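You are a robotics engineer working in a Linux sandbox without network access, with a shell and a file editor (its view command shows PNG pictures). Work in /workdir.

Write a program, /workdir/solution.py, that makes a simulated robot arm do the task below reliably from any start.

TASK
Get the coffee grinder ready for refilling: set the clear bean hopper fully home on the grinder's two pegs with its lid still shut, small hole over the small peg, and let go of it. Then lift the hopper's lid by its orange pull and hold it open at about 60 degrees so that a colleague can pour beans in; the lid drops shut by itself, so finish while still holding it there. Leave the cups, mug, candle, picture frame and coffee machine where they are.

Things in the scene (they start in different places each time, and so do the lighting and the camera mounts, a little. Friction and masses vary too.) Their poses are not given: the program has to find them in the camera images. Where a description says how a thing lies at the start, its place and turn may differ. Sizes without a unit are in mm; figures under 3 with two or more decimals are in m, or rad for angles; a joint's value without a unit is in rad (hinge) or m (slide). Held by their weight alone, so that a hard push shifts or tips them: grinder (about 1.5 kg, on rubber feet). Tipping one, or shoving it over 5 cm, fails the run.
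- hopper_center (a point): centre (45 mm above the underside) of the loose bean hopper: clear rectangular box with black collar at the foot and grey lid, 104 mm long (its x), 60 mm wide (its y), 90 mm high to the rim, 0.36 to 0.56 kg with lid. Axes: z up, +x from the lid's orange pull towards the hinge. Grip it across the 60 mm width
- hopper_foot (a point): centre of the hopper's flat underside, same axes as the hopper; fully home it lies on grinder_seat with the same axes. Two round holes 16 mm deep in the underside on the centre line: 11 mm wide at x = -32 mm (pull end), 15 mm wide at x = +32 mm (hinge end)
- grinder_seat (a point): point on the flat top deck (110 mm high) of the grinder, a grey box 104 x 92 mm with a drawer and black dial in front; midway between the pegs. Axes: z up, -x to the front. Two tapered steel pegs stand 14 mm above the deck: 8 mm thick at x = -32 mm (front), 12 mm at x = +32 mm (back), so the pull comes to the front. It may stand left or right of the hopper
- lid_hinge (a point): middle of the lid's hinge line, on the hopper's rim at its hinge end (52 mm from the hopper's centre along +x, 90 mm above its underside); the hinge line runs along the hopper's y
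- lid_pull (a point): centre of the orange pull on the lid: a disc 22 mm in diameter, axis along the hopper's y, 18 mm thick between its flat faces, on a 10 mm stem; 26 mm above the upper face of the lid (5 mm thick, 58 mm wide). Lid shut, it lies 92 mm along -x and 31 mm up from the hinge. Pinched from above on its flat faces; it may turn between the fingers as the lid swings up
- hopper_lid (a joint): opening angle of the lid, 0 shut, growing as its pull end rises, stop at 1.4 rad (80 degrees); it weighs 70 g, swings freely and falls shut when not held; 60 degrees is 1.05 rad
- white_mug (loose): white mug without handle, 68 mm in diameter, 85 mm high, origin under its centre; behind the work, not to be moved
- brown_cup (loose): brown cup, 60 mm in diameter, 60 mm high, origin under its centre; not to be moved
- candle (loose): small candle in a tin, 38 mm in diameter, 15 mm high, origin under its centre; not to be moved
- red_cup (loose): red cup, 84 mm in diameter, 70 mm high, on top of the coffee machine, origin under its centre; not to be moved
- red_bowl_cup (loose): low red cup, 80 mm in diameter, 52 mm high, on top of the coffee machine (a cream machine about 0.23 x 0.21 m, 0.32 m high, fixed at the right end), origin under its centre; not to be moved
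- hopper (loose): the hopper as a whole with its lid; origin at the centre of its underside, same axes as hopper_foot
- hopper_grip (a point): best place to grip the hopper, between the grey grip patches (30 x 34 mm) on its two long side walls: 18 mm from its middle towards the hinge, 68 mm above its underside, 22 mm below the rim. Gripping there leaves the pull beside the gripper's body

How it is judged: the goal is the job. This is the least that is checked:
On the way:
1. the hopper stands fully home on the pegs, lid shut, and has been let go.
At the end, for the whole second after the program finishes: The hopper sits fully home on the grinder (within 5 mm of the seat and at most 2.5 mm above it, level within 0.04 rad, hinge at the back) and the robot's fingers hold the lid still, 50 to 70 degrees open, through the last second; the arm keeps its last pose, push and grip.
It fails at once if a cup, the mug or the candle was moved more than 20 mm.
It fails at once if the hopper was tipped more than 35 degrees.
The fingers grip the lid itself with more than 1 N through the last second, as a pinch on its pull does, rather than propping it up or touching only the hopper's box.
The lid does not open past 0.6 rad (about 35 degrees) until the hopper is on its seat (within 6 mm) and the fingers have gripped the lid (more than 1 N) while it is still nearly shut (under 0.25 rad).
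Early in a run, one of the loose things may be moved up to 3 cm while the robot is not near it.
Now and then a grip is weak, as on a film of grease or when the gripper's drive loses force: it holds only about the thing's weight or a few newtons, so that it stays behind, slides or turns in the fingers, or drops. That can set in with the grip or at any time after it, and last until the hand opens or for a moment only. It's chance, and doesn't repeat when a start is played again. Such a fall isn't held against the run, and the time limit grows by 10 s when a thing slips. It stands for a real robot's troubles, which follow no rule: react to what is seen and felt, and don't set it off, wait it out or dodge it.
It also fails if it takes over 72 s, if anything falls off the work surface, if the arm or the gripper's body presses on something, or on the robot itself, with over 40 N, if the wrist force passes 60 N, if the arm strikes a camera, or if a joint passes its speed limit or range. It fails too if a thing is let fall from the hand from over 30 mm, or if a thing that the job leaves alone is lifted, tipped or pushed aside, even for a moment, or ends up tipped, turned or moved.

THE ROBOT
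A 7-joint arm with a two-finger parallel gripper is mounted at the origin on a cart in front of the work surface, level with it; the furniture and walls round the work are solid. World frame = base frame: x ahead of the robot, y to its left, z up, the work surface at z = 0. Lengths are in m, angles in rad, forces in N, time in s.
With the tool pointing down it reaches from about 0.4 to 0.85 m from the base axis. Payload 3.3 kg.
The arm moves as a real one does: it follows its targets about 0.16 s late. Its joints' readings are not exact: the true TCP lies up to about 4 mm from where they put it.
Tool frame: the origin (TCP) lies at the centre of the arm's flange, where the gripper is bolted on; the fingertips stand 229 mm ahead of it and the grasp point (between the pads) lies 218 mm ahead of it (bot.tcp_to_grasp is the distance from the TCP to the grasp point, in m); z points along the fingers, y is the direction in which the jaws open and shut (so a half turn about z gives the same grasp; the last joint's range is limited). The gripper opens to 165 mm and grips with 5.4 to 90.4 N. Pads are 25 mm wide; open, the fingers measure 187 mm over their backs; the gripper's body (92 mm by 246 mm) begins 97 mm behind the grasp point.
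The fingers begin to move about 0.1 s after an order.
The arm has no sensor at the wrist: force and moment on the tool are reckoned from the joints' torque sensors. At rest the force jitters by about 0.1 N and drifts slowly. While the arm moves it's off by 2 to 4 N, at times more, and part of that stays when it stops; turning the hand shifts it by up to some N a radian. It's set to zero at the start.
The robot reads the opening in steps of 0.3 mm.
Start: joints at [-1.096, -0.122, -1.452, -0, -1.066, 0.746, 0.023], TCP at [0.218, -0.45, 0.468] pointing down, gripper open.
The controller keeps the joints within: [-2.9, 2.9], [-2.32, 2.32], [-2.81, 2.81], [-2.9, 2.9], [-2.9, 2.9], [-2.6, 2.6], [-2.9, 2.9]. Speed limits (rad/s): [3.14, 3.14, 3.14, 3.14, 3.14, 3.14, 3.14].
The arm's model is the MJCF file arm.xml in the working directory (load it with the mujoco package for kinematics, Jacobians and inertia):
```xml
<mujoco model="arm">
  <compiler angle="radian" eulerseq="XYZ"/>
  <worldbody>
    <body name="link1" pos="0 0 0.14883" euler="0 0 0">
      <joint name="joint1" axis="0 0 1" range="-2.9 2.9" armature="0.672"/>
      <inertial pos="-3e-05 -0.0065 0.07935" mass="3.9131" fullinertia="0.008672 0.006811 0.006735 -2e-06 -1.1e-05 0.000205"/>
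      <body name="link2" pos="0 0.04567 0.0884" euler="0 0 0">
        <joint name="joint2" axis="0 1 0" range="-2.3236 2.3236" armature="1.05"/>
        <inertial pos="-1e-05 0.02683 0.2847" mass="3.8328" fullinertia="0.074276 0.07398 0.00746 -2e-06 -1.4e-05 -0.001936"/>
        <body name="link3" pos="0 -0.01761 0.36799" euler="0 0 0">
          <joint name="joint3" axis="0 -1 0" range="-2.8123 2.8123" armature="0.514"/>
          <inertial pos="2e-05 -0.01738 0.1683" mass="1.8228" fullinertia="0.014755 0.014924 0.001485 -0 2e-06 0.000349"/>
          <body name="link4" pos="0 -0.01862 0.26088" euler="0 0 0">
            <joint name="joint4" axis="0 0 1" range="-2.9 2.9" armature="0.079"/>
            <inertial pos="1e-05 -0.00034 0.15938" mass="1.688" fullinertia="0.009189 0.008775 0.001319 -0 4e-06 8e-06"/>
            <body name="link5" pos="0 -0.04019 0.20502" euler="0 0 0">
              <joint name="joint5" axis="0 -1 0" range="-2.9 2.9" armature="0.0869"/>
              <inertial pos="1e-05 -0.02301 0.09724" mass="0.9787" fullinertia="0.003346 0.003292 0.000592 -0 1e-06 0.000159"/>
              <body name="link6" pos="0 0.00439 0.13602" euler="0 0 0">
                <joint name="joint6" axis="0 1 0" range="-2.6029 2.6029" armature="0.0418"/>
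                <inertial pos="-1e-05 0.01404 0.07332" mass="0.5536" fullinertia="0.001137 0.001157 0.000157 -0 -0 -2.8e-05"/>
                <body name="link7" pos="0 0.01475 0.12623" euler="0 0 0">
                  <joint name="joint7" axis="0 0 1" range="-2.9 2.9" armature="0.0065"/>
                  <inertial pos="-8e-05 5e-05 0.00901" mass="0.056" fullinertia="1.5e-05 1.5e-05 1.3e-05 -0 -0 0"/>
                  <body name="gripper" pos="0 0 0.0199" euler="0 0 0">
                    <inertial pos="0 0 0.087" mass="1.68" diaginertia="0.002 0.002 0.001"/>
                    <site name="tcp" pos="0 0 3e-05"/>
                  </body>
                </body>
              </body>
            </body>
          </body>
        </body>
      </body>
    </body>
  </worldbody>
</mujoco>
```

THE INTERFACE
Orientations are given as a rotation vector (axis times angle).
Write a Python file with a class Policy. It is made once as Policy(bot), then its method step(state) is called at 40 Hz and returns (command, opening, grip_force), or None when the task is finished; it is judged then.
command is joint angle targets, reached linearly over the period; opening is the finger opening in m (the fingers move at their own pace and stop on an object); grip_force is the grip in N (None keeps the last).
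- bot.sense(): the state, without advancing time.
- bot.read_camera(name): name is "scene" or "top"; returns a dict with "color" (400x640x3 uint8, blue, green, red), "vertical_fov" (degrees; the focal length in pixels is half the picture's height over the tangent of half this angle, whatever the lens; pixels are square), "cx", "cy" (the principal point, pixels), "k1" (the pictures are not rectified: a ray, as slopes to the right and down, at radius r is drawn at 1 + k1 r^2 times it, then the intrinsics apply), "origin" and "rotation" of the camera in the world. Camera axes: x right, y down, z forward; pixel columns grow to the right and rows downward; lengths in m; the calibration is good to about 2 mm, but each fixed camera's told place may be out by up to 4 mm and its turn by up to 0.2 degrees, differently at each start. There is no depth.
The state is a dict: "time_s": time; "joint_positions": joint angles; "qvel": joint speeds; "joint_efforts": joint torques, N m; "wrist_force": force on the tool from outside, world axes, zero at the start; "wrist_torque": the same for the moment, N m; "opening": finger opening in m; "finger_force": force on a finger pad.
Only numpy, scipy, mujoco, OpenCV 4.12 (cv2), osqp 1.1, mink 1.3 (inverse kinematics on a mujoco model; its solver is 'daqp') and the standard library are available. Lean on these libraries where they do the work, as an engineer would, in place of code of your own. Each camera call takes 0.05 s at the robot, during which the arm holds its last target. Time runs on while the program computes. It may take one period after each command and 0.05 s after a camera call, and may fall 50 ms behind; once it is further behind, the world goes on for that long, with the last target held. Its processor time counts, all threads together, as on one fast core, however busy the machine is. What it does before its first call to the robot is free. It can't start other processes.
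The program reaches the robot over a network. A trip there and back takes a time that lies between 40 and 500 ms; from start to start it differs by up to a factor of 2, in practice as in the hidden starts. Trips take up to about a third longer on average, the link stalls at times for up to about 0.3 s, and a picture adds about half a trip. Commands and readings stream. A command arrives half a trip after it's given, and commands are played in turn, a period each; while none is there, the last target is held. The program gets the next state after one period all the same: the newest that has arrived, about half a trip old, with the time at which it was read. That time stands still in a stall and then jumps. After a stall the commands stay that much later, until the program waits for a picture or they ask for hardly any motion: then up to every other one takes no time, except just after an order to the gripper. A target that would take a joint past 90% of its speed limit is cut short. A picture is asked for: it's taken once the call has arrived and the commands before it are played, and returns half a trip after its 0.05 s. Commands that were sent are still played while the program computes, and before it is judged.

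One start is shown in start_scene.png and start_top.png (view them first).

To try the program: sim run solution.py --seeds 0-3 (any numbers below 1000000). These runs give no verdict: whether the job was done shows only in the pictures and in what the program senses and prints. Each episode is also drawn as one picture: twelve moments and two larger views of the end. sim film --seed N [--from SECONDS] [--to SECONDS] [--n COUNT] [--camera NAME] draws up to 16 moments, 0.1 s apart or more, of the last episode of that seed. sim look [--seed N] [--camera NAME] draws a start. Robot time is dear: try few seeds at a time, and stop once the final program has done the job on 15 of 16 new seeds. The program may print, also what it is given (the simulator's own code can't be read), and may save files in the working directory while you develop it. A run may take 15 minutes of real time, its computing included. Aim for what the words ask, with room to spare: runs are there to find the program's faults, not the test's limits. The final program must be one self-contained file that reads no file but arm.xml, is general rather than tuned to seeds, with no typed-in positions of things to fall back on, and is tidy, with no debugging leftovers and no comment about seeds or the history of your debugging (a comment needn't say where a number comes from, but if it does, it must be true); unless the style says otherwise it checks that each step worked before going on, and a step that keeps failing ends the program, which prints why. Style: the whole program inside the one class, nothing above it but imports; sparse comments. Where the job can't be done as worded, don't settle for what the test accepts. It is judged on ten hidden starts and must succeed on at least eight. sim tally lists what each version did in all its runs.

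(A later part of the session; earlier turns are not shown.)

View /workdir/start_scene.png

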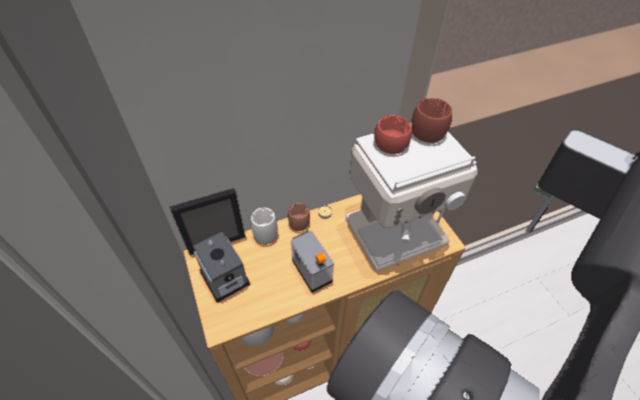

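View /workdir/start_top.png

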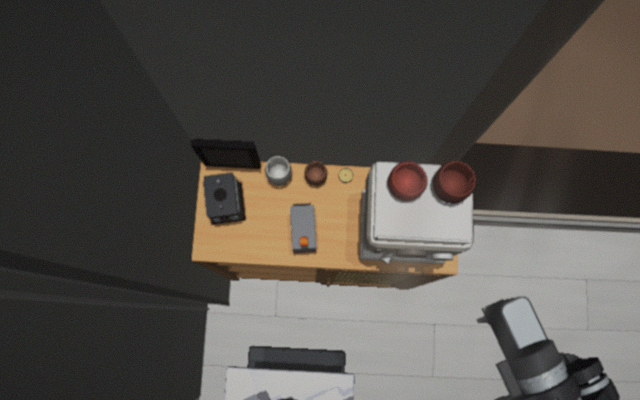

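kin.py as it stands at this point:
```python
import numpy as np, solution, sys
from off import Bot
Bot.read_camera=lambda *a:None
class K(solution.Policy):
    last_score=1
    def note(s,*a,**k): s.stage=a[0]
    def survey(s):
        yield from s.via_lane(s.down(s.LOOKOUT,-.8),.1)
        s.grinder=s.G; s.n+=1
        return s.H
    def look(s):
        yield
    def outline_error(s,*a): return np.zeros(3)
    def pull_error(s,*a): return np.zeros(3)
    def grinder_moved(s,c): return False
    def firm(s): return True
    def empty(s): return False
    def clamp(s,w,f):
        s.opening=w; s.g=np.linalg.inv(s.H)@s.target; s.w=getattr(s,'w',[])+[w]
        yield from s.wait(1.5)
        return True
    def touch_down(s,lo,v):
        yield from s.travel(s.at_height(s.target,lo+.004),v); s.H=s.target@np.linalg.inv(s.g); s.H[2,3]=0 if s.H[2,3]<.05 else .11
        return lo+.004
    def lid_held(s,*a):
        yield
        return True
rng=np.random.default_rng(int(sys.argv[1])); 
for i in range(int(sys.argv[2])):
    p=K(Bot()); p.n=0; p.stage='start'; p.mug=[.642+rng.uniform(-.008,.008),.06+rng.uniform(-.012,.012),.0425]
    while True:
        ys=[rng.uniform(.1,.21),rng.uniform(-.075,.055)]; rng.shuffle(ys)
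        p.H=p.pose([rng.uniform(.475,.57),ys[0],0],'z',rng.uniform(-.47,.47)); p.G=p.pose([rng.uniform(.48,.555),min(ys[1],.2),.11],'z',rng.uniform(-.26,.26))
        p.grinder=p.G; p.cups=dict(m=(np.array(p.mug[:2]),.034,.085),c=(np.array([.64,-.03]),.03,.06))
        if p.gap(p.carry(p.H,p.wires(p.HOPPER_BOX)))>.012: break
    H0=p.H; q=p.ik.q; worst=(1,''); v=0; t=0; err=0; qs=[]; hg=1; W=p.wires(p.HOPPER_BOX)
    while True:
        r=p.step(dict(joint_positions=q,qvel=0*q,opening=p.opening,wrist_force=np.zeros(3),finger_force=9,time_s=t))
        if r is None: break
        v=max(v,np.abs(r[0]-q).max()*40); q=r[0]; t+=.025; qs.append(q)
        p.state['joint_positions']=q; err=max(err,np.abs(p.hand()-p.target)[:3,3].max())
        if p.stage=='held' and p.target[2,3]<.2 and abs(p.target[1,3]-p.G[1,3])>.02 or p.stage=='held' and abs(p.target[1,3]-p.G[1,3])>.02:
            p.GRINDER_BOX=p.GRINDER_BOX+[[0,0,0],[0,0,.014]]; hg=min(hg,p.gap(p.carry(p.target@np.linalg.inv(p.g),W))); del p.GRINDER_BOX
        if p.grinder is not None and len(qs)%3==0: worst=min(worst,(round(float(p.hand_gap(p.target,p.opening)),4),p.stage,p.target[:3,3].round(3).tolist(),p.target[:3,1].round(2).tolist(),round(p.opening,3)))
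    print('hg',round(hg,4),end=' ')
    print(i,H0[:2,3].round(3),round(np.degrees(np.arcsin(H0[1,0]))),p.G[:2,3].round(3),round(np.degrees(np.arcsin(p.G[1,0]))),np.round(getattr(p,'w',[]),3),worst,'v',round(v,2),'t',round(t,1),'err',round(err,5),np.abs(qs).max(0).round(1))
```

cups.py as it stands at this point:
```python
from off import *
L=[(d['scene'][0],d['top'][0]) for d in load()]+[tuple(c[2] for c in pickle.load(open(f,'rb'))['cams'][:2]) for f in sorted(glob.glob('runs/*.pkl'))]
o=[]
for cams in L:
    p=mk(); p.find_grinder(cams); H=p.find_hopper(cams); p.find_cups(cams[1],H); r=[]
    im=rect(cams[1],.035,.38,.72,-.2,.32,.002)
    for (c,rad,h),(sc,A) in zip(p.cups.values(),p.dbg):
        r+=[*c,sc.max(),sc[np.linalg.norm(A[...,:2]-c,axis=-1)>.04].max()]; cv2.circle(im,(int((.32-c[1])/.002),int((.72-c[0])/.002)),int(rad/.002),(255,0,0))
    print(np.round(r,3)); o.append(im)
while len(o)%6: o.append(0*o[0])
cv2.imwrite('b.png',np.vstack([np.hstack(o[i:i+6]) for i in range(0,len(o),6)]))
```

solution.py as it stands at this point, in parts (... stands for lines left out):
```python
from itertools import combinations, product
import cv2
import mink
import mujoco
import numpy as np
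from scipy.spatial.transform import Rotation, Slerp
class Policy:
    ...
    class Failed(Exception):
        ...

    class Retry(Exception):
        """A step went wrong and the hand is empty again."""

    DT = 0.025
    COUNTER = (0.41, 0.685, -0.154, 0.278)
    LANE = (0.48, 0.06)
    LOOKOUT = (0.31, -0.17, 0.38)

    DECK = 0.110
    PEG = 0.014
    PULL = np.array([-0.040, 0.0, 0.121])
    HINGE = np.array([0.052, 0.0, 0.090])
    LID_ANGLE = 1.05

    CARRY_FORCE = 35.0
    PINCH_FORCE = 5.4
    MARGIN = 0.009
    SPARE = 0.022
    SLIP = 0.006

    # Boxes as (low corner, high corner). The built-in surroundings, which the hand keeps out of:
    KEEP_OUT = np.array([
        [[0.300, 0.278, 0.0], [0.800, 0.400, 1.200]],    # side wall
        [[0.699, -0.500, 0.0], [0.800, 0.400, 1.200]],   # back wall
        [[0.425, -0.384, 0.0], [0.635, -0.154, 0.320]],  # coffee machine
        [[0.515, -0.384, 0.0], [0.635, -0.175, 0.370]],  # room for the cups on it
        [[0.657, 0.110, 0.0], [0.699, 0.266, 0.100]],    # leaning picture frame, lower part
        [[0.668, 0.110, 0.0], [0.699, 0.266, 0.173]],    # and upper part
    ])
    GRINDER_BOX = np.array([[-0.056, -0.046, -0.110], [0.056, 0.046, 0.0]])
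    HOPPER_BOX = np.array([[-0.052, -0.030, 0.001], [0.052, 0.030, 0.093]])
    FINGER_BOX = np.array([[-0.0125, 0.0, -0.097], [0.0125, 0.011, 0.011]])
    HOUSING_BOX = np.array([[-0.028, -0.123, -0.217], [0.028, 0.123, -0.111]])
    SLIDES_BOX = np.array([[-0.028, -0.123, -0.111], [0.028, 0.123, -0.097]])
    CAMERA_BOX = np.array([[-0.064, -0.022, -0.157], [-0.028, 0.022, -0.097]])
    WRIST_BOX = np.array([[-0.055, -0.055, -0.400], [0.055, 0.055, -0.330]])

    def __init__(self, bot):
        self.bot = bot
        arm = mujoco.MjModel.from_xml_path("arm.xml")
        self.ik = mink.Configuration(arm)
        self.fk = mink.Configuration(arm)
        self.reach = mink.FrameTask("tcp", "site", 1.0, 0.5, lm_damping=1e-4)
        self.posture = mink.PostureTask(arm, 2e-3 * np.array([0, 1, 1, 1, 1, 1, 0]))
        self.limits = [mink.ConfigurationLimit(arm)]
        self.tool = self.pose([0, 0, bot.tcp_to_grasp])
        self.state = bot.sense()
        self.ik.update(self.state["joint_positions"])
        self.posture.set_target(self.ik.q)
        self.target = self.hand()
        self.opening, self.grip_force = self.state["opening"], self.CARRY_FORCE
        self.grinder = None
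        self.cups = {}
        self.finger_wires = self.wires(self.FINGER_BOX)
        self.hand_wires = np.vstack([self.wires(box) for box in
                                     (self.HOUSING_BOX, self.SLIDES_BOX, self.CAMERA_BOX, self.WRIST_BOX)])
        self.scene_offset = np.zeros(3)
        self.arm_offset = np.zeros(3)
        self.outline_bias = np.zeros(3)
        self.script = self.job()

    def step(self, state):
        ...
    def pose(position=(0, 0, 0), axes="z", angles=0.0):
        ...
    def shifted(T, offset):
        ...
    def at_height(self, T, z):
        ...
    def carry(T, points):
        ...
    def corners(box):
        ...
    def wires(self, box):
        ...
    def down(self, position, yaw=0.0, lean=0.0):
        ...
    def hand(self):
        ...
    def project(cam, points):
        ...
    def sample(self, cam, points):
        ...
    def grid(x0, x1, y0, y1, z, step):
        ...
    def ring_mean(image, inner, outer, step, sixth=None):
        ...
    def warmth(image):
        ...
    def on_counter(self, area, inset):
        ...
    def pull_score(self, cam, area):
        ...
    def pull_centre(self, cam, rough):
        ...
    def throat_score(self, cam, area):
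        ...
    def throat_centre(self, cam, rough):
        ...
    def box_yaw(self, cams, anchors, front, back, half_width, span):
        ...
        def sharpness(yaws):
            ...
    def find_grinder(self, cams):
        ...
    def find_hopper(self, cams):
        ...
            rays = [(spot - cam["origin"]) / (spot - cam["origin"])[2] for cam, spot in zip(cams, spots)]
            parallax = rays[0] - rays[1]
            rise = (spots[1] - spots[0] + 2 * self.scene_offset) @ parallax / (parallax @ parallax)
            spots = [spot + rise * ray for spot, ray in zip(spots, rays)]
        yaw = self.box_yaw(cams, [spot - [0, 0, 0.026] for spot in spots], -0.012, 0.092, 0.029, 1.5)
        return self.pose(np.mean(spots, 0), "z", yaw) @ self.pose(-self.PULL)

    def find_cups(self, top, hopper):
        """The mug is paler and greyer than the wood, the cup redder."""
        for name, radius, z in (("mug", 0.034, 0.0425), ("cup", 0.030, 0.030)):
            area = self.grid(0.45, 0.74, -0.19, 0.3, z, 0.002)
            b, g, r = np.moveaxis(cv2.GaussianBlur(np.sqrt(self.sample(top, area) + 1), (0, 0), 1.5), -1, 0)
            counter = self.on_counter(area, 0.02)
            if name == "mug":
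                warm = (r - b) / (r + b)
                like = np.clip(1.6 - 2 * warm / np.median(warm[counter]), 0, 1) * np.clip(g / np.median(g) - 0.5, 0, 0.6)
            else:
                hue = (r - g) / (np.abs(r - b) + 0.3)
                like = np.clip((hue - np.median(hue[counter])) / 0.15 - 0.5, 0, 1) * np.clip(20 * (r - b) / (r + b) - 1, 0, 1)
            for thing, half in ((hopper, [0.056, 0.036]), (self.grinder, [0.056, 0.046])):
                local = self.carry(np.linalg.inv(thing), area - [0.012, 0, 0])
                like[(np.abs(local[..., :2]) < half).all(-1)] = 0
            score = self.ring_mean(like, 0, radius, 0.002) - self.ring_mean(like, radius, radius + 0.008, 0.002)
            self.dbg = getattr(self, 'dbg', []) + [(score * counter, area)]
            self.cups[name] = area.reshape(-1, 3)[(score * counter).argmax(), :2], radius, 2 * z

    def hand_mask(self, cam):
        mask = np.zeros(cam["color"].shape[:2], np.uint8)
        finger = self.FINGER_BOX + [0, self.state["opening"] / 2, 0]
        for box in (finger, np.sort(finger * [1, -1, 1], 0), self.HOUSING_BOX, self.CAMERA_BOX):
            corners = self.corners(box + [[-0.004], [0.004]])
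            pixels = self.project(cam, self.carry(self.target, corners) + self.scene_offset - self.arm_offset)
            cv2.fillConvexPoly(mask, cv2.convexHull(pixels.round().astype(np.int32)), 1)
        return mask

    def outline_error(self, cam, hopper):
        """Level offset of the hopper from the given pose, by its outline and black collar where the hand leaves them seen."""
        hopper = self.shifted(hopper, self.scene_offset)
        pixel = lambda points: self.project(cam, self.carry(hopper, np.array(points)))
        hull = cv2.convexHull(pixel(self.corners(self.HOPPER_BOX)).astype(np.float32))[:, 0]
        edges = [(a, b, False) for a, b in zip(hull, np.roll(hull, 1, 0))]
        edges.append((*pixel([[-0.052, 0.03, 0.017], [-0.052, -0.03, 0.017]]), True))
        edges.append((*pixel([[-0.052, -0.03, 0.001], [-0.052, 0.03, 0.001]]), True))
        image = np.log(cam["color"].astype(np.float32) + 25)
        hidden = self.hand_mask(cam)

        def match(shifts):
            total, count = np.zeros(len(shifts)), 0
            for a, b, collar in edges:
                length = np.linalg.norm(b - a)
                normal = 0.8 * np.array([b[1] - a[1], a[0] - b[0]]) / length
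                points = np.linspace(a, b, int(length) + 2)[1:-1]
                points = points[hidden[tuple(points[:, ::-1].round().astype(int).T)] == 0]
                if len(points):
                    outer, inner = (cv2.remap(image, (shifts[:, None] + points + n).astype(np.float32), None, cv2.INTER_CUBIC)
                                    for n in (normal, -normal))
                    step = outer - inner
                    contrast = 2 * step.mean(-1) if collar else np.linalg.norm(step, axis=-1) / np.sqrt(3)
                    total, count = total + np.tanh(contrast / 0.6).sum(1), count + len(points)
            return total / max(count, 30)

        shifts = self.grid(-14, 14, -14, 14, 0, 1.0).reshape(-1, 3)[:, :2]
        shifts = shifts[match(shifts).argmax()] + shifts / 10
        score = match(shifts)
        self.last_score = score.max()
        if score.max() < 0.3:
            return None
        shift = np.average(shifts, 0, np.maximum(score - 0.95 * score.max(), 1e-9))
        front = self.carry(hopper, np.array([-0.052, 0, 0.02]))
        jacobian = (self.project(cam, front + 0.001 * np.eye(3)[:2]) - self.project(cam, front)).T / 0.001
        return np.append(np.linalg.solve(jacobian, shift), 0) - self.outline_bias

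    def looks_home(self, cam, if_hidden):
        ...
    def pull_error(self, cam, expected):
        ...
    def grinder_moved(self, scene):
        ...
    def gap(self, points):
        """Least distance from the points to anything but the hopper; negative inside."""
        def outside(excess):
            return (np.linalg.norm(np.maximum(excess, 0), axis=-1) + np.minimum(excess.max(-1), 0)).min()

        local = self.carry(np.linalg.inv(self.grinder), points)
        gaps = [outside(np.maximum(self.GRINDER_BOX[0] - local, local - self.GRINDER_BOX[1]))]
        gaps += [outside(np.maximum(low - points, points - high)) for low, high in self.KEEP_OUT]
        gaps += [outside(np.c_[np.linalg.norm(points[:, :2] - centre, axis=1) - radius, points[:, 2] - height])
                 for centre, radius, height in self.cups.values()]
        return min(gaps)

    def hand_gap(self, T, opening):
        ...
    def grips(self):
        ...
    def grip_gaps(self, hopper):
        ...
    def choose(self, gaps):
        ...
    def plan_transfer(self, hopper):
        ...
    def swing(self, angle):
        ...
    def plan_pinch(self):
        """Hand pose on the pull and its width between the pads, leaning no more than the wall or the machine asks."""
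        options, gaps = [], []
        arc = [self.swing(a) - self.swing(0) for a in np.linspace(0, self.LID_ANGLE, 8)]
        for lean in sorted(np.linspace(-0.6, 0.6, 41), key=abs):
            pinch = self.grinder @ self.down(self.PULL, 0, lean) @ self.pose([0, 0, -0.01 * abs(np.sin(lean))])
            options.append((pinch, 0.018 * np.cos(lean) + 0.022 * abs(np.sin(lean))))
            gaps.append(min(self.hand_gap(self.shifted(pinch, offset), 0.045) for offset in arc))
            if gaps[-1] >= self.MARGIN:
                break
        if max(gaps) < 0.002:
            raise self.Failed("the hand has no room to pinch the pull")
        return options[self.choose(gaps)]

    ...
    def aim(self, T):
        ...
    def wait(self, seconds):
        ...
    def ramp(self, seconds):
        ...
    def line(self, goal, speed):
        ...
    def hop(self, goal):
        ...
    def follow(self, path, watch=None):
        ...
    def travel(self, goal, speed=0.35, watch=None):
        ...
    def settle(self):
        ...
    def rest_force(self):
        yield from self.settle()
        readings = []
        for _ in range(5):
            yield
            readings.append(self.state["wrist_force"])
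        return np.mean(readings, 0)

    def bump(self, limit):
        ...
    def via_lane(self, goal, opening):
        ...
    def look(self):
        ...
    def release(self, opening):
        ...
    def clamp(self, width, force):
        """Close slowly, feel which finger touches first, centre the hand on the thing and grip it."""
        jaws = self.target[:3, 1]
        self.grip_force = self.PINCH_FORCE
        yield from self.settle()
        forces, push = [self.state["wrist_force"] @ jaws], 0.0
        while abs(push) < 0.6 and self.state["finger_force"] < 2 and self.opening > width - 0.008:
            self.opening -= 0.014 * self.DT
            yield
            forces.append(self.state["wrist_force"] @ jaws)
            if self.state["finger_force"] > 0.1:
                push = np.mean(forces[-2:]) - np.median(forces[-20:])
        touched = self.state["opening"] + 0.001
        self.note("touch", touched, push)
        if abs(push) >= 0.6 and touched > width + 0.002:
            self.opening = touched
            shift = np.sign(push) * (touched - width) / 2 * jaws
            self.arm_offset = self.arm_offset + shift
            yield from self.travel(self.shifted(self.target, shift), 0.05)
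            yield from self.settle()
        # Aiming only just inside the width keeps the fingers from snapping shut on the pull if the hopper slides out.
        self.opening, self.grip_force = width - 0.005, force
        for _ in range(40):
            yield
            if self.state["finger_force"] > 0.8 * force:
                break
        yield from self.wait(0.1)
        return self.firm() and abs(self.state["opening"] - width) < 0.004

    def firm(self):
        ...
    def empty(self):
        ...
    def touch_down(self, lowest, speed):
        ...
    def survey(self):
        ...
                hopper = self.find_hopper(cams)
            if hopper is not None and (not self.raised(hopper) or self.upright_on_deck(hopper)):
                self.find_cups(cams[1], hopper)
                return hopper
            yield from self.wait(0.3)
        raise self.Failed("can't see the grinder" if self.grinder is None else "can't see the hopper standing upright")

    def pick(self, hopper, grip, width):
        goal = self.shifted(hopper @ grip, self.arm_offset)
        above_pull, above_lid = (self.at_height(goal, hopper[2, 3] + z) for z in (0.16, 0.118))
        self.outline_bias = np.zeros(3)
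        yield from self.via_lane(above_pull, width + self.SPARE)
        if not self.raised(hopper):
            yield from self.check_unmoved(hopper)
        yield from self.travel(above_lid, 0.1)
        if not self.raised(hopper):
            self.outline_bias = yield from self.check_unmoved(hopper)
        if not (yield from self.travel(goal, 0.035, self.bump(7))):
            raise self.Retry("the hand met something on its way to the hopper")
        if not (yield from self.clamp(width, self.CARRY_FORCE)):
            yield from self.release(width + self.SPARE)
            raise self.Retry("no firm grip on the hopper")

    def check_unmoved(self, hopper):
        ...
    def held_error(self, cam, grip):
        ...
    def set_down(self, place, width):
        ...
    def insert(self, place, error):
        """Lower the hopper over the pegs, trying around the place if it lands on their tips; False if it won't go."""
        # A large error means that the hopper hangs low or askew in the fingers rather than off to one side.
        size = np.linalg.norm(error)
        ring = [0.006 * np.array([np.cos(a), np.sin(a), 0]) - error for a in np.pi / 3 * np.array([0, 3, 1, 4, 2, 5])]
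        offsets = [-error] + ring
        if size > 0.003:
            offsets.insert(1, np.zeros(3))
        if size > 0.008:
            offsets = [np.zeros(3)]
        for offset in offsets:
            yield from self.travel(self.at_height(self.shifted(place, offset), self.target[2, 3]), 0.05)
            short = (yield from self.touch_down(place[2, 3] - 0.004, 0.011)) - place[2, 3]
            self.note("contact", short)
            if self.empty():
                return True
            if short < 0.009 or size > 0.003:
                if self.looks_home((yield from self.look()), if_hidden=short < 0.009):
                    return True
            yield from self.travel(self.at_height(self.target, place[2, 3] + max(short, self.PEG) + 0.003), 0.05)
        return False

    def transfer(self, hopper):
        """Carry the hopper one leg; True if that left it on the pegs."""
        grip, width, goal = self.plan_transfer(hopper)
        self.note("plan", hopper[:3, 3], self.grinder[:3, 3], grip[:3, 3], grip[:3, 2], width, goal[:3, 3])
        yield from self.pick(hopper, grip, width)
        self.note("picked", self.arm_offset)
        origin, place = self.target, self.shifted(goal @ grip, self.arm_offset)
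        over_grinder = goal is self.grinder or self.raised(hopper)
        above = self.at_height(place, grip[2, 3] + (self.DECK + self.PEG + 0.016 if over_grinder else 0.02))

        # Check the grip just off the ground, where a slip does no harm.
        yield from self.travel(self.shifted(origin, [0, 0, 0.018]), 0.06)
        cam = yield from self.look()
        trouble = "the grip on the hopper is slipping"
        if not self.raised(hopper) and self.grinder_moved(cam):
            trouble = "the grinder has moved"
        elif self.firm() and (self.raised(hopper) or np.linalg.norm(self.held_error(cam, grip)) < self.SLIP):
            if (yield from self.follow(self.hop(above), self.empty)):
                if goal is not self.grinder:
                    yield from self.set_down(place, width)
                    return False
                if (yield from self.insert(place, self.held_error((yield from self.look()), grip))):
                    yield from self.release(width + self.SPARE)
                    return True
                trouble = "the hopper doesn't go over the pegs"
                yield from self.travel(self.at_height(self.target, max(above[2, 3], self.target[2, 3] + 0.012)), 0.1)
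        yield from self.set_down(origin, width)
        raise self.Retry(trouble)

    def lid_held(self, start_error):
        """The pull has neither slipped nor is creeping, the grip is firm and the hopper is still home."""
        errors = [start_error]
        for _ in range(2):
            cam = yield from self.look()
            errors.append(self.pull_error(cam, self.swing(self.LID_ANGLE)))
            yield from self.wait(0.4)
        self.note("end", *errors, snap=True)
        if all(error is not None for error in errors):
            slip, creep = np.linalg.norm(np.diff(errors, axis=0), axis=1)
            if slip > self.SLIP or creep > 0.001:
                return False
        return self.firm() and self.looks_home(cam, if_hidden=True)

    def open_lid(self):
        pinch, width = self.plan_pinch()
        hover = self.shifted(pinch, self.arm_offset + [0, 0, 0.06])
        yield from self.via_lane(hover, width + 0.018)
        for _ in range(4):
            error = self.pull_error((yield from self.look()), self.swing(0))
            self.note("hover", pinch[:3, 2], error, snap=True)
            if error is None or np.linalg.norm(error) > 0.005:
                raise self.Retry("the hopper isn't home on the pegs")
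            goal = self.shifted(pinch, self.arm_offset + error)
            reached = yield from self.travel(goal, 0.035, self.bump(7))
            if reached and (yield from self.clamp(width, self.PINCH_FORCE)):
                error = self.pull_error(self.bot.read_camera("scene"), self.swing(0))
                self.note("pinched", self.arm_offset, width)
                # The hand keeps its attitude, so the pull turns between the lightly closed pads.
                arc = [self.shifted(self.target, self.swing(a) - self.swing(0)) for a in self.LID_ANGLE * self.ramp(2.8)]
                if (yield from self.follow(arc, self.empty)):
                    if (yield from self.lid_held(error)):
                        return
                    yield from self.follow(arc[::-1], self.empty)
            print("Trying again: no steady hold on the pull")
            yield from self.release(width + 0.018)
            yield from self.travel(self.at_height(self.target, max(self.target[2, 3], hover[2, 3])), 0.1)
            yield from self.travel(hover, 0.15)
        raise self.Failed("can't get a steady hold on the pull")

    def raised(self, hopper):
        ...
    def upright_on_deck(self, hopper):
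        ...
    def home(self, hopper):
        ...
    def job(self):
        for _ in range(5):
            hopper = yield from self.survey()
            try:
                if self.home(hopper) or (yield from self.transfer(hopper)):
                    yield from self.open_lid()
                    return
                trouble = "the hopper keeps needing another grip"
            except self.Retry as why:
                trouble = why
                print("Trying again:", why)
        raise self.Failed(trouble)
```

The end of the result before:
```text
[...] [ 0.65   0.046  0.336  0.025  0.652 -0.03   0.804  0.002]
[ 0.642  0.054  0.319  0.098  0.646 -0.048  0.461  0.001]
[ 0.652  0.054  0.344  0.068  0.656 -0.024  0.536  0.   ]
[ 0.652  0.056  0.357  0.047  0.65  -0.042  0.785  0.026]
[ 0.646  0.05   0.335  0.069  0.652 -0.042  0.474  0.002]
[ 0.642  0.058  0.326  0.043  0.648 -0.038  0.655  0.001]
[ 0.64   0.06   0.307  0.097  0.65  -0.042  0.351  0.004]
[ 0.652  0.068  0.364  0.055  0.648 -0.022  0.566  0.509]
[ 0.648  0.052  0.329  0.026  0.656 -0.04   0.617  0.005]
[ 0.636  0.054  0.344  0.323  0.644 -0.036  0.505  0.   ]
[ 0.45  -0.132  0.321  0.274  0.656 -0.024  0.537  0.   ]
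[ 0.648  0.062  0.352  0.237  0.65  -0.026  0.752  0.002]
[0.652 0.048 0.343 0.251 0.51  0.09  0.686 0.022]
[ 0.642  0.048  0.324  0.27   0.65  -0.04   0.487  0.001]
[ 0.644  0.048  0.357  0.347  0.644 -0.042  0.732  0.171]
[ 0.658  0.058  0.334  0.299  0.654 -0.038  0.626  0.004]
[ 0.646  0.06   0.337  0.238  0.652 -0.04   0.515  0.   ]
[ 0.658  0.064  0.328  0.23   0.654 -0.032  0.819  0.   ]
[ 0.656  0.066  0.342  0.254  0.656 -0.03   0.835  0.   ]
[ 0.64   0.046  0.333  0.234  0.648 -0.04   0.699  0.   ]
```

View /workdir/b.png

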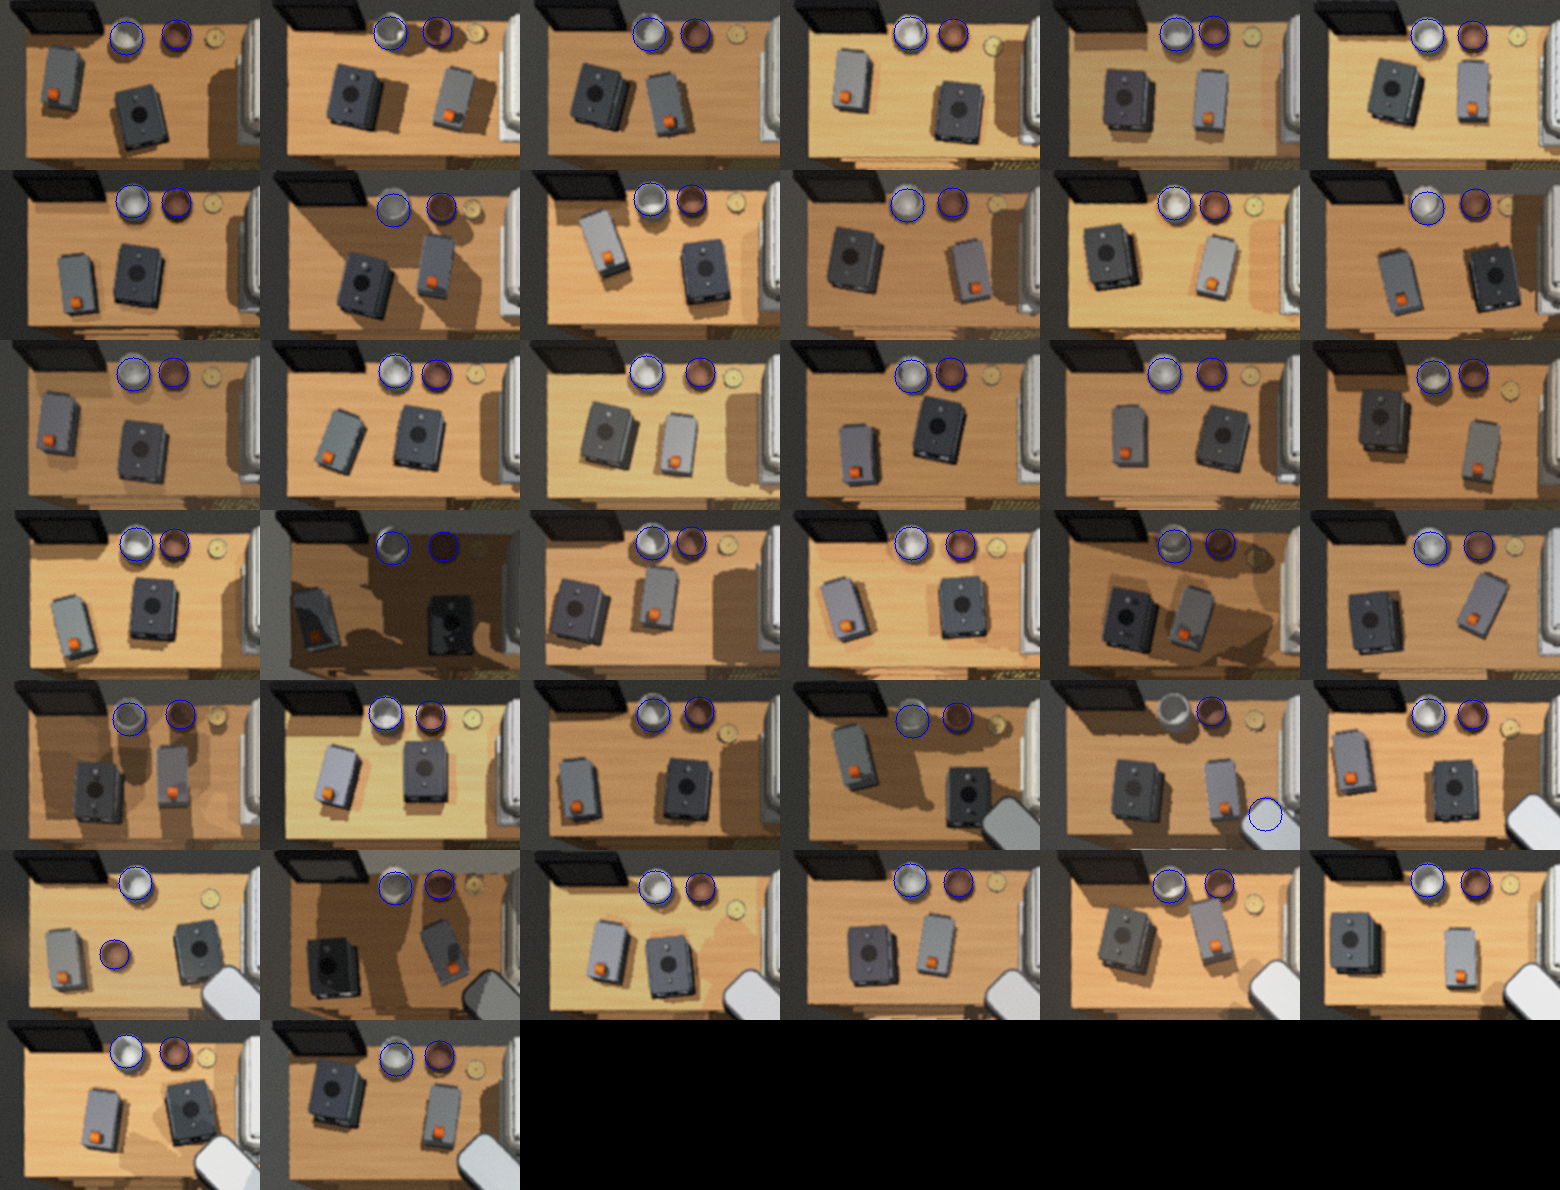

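```bash
cd /workdir; python - <<'E'
s=open('solution.py').read()
def rep(a,b):
    global s
    assert a in s,a
    s=s.replace(a,b)
def block(a,b,new):
    global s
    i=s.index(a); j=s.index(b,i) if b else len(s); s=s[:i]+new+s[j:]
rep("(0.31, -0.17, 0.38)","(0.26, -0.25, 0.40)")
block("        [[0.657, 0.110","    ])","        [[0.661, 0.110, 0.0], [0.699, 0.263, 0.183]],    # picture frame\n")
rep("    HOUSING_BOX =","    CARRIAGE_BOX = np.array([[-0.026, 0.0, -0.111], [0.026, 0.041, -0.092]])\n    HOUSING_BOX =")
rep("self.finger_wires = self.wires(self.FINGER_BOX)","self.finger_wires = np.vstack([self.wires(self.FINGER_BOX), self.wires(self.CARRIAGE_BOX)])")
block("    def find_cups","    def hand_mask",'''    def find_cups(self, top, hopper):
        """Against the wood the mug is greyer, the cup redder and the candle yellower."""
        self.cups = []
        for name, radius, height in (("mug", 0.034, 0.085), ("cup", 0.030, 0.060), ("candle", 0.019, 0.015)):
            area = self.grid(*np.add(self.COUNTER, [-0.03, 0.03, -0.03, 0.03]), height / 2, 0.002)
            b, g, r = np.moveaxis(cv2.GaussianBlur(np.sqrt(self.sample(top, area) + 1), (0, 0), 1.5), -1, 0)
            counter = self.on_counter(area, 0.015)
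            warm, hue = (r - b) / (r + b), (r - g) / (np.abs(r - b) + 0.3)
            warm, hue = warm / np.median(warm[counter]), hue - np.median(hue[counter])
            if name == "mug":
                like = np.clip(1.6 - 2 * warm, 0, 1) * np.clip(g / np.median(g) - 0.5, 0, 0.6)
            else:
                like = np.clip(hue / 0.2 - 0.5 if name == "cup" else -hue / 0.15, 0, 1) * np.clip(3 * warm - 1, 0, 1)
            for thing, half in ((hopper, [0.056, 0.036]), (self.grinder, [0.056, 0.046])):
                local = self.carry(np.linalg.inv(thing), area - [0.012, 0, 0])
                like[(np.abs(local[..., :2]) < half).all(-1)] = 0
            score = self.ring_mean(like, 0, radius, 0.002) - self.ring_mean(like, radius, radius + 0.008, 0.002)
            self.dbg = getattr(self, 'dbg', []) + [(score * counter, area)]
            self.cups.append((area.reshape(-1, 3)[(score * counter).argmax(), :2], radius, height))

''')
rep("self.cups = {}","self.cups = []"); rep("self.cups.values()","self.cups")
rep("        shifts = shifts[match(shifts).argmax()] + shifts / 10","        favour = np.where(np.abs(shifts).max(1) <= 1, 1.0, 0.75)\n        shifts = shifts[(favour * match(shifts)).argmax()] + shifts / 10")
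block("    def grips","    def swing",'''    def level_grips(self):
        """(hand pose on the hopper, width between the pads), best first.

        The hand is too long to grip across the width beside the wall or the machine; there it takes the two ends.
        """
        across = [(self.down([x, 0, 0.068]), 0.060) for x in (0.008, 0.018, -0.005)]
        along = [(self.down([-0.0005, 0, z], yaw, lean), 0.105) for z in (0.066, 0.080)
                 for lean in (0, 0.1, -0.1, 0.2, -0.2, 0.3, -0.3) for yaw in (-np.pi / 2, np.pi / 2)]
        return across + along

    def sliding_grips(self):
        """End grips with the hand tipped away from the back wall; good for sliding the hopper, not for lifting it."""
        return [(self.pose([0, 0, 0.078], "y", -tip) @ self.down([0, 0, 0], -np.pi / 2, lean), 0.107)
                for tip in (0.2, 0.28) for lean in (0, 0.15, -0.15, 0.3)]

    def grip_gaps(self, hopper, grips):
        hands = [(hopper @ grip, width) for grip, width in grips]
        return np.array([self.hand_gap(T, width + self.SPARE) if T[1, 1] > self.MAX_TURN_COS else -1 for T, width in hands])

    def hopper_gap(self, start, goal):
        """Room round the hopper on the straight way between two poses."""
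        wires = self.wires(self.HOPPER_BOX)
        return min(map(self.gap, np.linspace(self.carry(start, wires), self.carry(goal, wires), 8)))

    def choose(self, gaps):
        """The first option with a full margin, or else the roomiest."""
        return int(np.minimum(gaps, self.MARGIN).argmax())

    def free_spots(self, near):
        front, _, right, left = self.COUNTER
        spots = self.grid(front + 0.07, front + 0.11, right, left, 0, 0.02).reshape(-1, 3)
        for spot in map(self.pose, spots[np.linalg.norm(spots - near[:3, 3], axis=1).argsort()]):
            if self.gap(self.carry(spot, self.wires(self.HOPPER_BOX))) > 0.02:
                yield spot

    def plan_leg(self, hopper):
        """(how, grip, width, goal): seat the hopper if one grip fits both places, else first get it into the open."""
        grips = self.level_grips()
        here, there = self.grip_gaps(hopper, grips), self.grip_gaps(self.grinder, grips)
        if there.max() < self.LEAST_GAP:
            raise self.Failed("the hand has no room over the grinder")
        needed = min(there.max(), self.MARGIN) - 0.002
        direct = np.minimum(here, there)
        if direct.max() >= needed and not self.raised(hopper):
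            return "seat", *grips[self.choose(direct)], self.grinder
        if here.max() < needed and not self.raised(hopper):
            sliding = self.sliding_grips()
            for distance in (0.06, 0.045, 0.03, 0.015):
                goal = self.shifted(hopper, [-distance, 0, 0])
                gaps = np.minimum(self.grip_gaps(hopper, sliding), self.grip_gaps(goal, sliding))
                if (gaps.max() > max(here.max(), self.LEAST_GAP) and goal[0, 3] > self.COUNTER[0] + 0.07
                        and self.hopper_gap(hopper, goal) > 0.005 and self.grip_gaps(goal, grips).max() >= needed):
                    return "slide", *sliding[self.choose(gaps)], goal
        needed = max(min(needed, here.max() - 0.002), self.LEAST_GAP)
        if direct.max() < needed or self.raised(hopper):
            for spot in self.free_spots(hopper) if here.max() >= needed else ():
                between = self.grip_gaps(spot, grips)
                if min(np.minimum(here, between).max(), np.minimum(between, there).max()) >= needed:
                    return "regrip", *grips[self.choose(np.minimum(here, between))], spot
        if direct.max() < self.LEAST_GAP:
            raise self.Failed("the hand has no room to grip the hopper")
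        return "seat", *grips[self.choose(direct)], self.grinder

''')
rep("    SPARE =","    LEAST_GAP = 0.002\n    MAX_TURN_COS = np.cos(2.25)\n    SPARE =")
rep("max(gaps) < 0.002","max(gaps) < self.LEAST_GAP")
rep("np.linspace(-0.6, 0.6, 41)","np.linspace(-0.69, 0.69, 47)"); rep("-0.01 * abs(np.sin(lean))","-0.011 * abs(np.sin(lean))"); rep("width + 0.018","width + 0.016")
rep("def pick(self, hopper, grip, width):","def pick(self, hopper, grip, width, force):"); rep("self.clamp(width, self.CARRY_FORCE)","self.clamp(width, force)")
rep("    PINCH_FORCE","    SLIDE_FORCE = 10.0\n    PINCH_FORCE") if 0 else None
s=s.replace("    PINCH_FORCE = 5.4","    SLIDE_FORCE = 10.0\n    PINCH_FORCE = 5.4")
block("            if self.empty():\n                return True\n            if short","            yield from self.travel(self.at_height(self.target, place[2, 3] + max(short",'''            if short < 0.009 or self.empty():
                return True
            if size > 0.003 and self.looks_home((yield from self.look()), if_hidden=False):
                return True
''')
block("    def transfer","        # Check the grip just",'''    def transfer(self, hopper):
        """Move the hopper one leg; True if that left it on the pegs."""
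        how, grip, width, goal = self.plan_leg(hopper)
        self.note("plan", how, hopper[:3, 3], self.grinder[:3, 3], grip[:3, 3], grip[:3, 1], grip[:3, 2], goal[:3, 3])
        yield from self.pick(hopper, grip, width, self.SLIDE_FORCE if how == "slide" else self.CARRY_FORCE)
        self.note("picked", self.arm_offset, snap=how == "slide")
        origin, place = self.target, self.shifted(goal @ grip, self.arm_offset)
        if how == "slide":
            yield from self.travel(place, 0.06, self.bump(12))
            yield from self.settle()
            self.note("slid", snap=True)
            yield from self.release(width + self.SPARE)
            return False
        low = how == "regrip" and not self.raised(hopper) and self.hopper_gap(hopper, goal) > 0.012
        above = self.at_height(place, grip[2, 3] + (0.02 if low else self.DECK + self.PEG + 0.016))

''')
rep("if goal is not self.grinder:",'if how == "regrip":')
rep("if slip > self.SLIP or","if slip > 0.008 or")
rep('"the hopper keeps needing another grip"','"the hopper can\'t be brought to where one grip will do"')
rep("        for _ in range(5):\n            hopper","        for _ in range(6):\n            hopper")
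open('solution.py','w').write(s)
k=open('kin.py').read()
k=k.replace("p.cups=dict(m=(np.array(p.mug[:2]),.034,.085),c=(np.array([.64,-.03]),.03,.06))","p.cups=[(np.array(p.mug[:2]),.034,.085),(np.array([.65,-.03]),.03,.06)]")
k=k.replace("        p.grinder=p.G; p.cups","        a=rng.uniform(0,6.3); (p.H if rng.random()<.5 else p.G)[:2,3]+=rng.uniform(.015,.03)*np.array([np.cos(a),np.sin(a)])\n        p.grinder=p.G; p.cups").replace(">.012: break",">.012 and p.G[1,3]<.225 and p.H[1,3]<.225: break").replace("rng.uniform(.48,.555)","rng.uniform(.478,.568)").replace("min(ys[1],.2)","ys[1]")
k=k.replace("s.stage=a[0]","\n        s.stage=a[0]\n        if a[0]=='slid': s.H=s.target@np.linalg.inv(s.g)\n        if a[0]=='plan': s.hows=getattr(s,'hows',[])+[a[1]+('F' if a[5][0]<-.5 else '')]").replace("np.round(getattr(p,'w',[]),3)","getattr(p,'hows',[])")
open('kin.py','w').write(k)
E
sed -i 's/p.cups.values()/p.cups/' cups.py; python cups.py | cut -c 1-100; for i in 3 4 5 6; do python kin.py $i 75 > k$i.txt & done; wait; cat k[3-6].txt > k.txt;  grep -A1 "Giv" k.txt| cut -c 1-100; grep "(0.00[0-4]\|(-" k.txt | cut -c 1-190; cut -d' ' -f2 k.txt | sort | head -2; grep -o " v [0-9.]*" k.txt | sort | tail -1; grep -o "\['[a-zA-Z', ]*\]" k.txt | sort | uniq -c; grep -o "err.*" k.txt | sort | tail -2
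```

View /workdir/b.png

```text
[ 0.642  0.066  0.344  0.064  0.65  -0.034  0.271  0.     0.652 -0.11
  0.603  0.037]
[ 0.654  0.06   0.282  0.033  0.656 -0.036  0.371  0.     0.662 -0.112
  0.65   0.032]
[ 0.65   0.06   0.296  0.03   0.65  -0.032  0.36   0.     0.658 -0.114
  0.659  0.045]
[ 0.656  0.06   0.383  0.044  0.654 -0.028  0.779  0.092  0.636 -0.106
  0.637  0.112]
[ 0.65   0.046  0.328  0.062  0.658 -0.028  0.545  0.     0.654 -0.104
  0.803  0.105]
[ 0.648  0.064  0.35   0.047  0.648 -0.026  0.793  0.032  0.656 -0.116
  0.792  0.089]
[ 0.656  0.054  0.36   0.025  0.654 -0.034  0.376  0.001  0.662 -0.106
  0.738  0.044]
[ 0.638  0.052  0.337  0.078  0.644 -0.044  0.357  0.001  0.65  -0.104
  0.667  0.033]
[ 0.66   0.058  0.305  0.054  0.66  -0.024  0.452  0.     0.662 -0.114
  0.778  0.084]
[ 0.648  0.064  0.334  0.066  0.654 -0.026  0.285  0.     0.658 -0.116
  0.624  0.033]
[ 0.652  0.05   0.347  0.057  0.648 -0.03   0.753  0.06   0.656 -0.11
  0.733  0.094]
[ 0.642  0.064  0.335  0.073  0.652 -0.032  0.374  0.     0.656 -0.096
  0.622  0.017]
[ 0.652  0.052  0.325  0.035  0.654 -0.028  0.286  0.     0.654 -0.104
  0.661  0.039]
[ 0.656  0.048  0.345  0.037  0.65  -0.034  0.45   0.003  0.66  -0.112
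  0.685  0.018]
[ 0.654  0.066  0.352  0.053  0.654 -0.04   0.708  0.09   0.652 -0.106
  0.8    0.095]
[ 0.65   0.058  0.316  0.041  0.654 -0.022  0.336  0.     0.658 -0.102
  0.634  0.034]
[ 0.654  0.07   0.34   0.031  0.654 -0.024  0.322  0.     0.656 -0.102
  0.66   0.019]
[ 0.644  0.052  0.317  0.068  0.652 -0.028  0.156  0.001  0.626 -0.102
  0.57   0.072]
[ 0.652  0.046  0.335  0.054  0.652 -0.028  0.582  0.     0.65  -0.116
  0.8    0.092]
[ 0.642  0.054  0.335  0.128  0.646 -0.048  0.238  0.     0.65  -0.118
  0.592  0.051]
[ 0.654  0.054  0.342  0.066  0.656 -0.024  0.293  0.     0.656 -0.096
  0.683  0.044]
[ 0.652  0.058  0.343  0.023  0.65  -0.042  0.678  0.008  0.654 -0.116
  0.685  0.124]
[ 0.646  0.05   0.335  0.061  0.652 -0.042  0.245  0.     0.632 -0.112
  0.602  0.038]
[ 0.648  0.06   0.321  0.036  0.648 -0.038  0.382  0.     0.656 -0.11
  0.714  0.075]
[ 0.64   0.06   0.293  0.075  0.65  -0.042  0.154  0.006  0.654 -0.116
  0.646  0.036]
[ 0.652  0.068  0.357  0.05   0.646 -0.024  0.641  0.265  0.65  -0.106
  0.709  0.135]
[ 0.648  0.052  0.33   0.045  0.656 -0.04   0.351  0.002  0.62  -0.096
  0.666  0.083]
[ 0.638  0.054  0.341  0.218  0.644 -0.036  0.269  0.     0.636 -0.114
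  0.644  0.08 ]
[ 0.648  0.05   0.266  0.203  0.656 -0.022  0.292  0.     0.648 -0.11
  0.661  0.035]
[ 0.65   0.062  0.349  0.232  0.65  -0.026  0.461  0.     0.63  -0.1
  0.651  0.027]
[ 0.652  0.048  0.338  0.222  0.512  0.09   0.423  0.002  0.63  -0.1
  0.796  0.071]
[ 0.642  0.048  0.333  0.201  0.65  -0.04   0.254  0.     0.658 -0.108
  0.582  0.029]
[ 0.646  0.048  0.343  0.233  0.644 -0.042  0.778  0.087  0.608 -0.114
  0.705  0.114]
[ 0.658  0.058  0.327  0.22   0.656 -0.038  0.362  0.001  0.664 -0.114
  0.73   0.026]
[ 0.648  0.06   0.311  0.214  0.652 -0.04   0.286  0.     0.62  -0.108
  0.649  0.057]
[ 0.658  0.064  0.321  0.232  0.654 -0.032  0.566  0.     0.658 -0.102
  0.699  0.053]
[ 0.656  0.066  0.338  0.231  0.656 -0.03   0.585  0.     0.652 -0.094
  0.783  0.081]
[ 0.64   0.046  0.308  0.231  0.648 -0.04   0.411  0.     0.628 -0.112
  0.675  0.033]
Giving up: the hand has no room over the grinder
hg 1 53 [0.523 0.136] 18 [ 0.576 -0.038] -3 [] (0.091, 'start', [0.222, -0.434, 0.261], [0.89, 0.46,
--
Giving up: the hand has no room to grip the hopper
hg 1 51 [0.489 0.158] 21 [0.58  0.054] 2 [] (0.091, 'start', [0.222, -0.434, 0.261], [0.89, 0.46, 0.
hg 0.017 5 [ 0.497 -0.081] 0 [0.554 0.194] 14 ['seatF'] (0.0044, 'pinched', [0.587, 0.2, 0.299], [-0.22, 0.87, 0.43], np.float64(0.026)) v 1.29 t 26.3 err 1e-05 [1.1 0.4 1.8 0.5 1.3 0.9 1.7]
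hg 0.017 52 [0.58 0.19] -3 [ 0.544 -0.07 ] 0 ['slide', 'seat'] (0.0049, 'hover', [0.58, 0.19, 0.078], [0.96, -0.05, 0.28], 0.129) v 2.32 t 36.4 err 0.0 [1.1 0.5 2.  0.3 1.3 0.9 2. ]
hg 0.017 5 [0.583 0.173] -6 [0.506 0.049] 9 ['slide', 'seat'] (0.0027, 'hover', [0.583, 0.173, 0.078], [0.96, -0.09, 0.28], 0.129) v 2.38 t 34.7 err 0.0 [1.1 0.5 2.  0.3 1.3 0.9 2. ]
hg 0.017 23 [0.488 0.021] -9 [0.573 0.152] 0 ['seat'] (0.0039, 'contact', [0.572, 0.152, 0.176], [1.0, 0.0, 0.0], 0.127) v 2.58 t 24.0 err 1e-05 [1.1 0.4 1.8 0.1 1.3 0.9 1.9]
hg 0.017 24 [0.544 0.117] -12 [ 0.574 -0.062] 2 ['seat'] (0.0007, 'contact', [0.574, -0.062, 0.176], [1.0, 0.03, 0.0], 0.127) v 2.42 t 24.4 err 1e-05 [1.1 0.4 1.7 0.2 1.3 0.9 1.9]
0.012
0.0123
 v 2.7
     16 ['regrip', 'seat']
      4 ['regrip', 'seatF']
    223 ['seat']
     11 ['seatF']
      1 ['slide', 'regrip', 'seat']
     38 ['slide', 'seat']
      5 ['slide', 'seatF']
err 1e-05 [1.1 0.4 1.9 0.2 1.3 0.9 1.9]
err 1e-05 [1.1 0.4 1.9 0.3 1.3 0.9 1.9]
```

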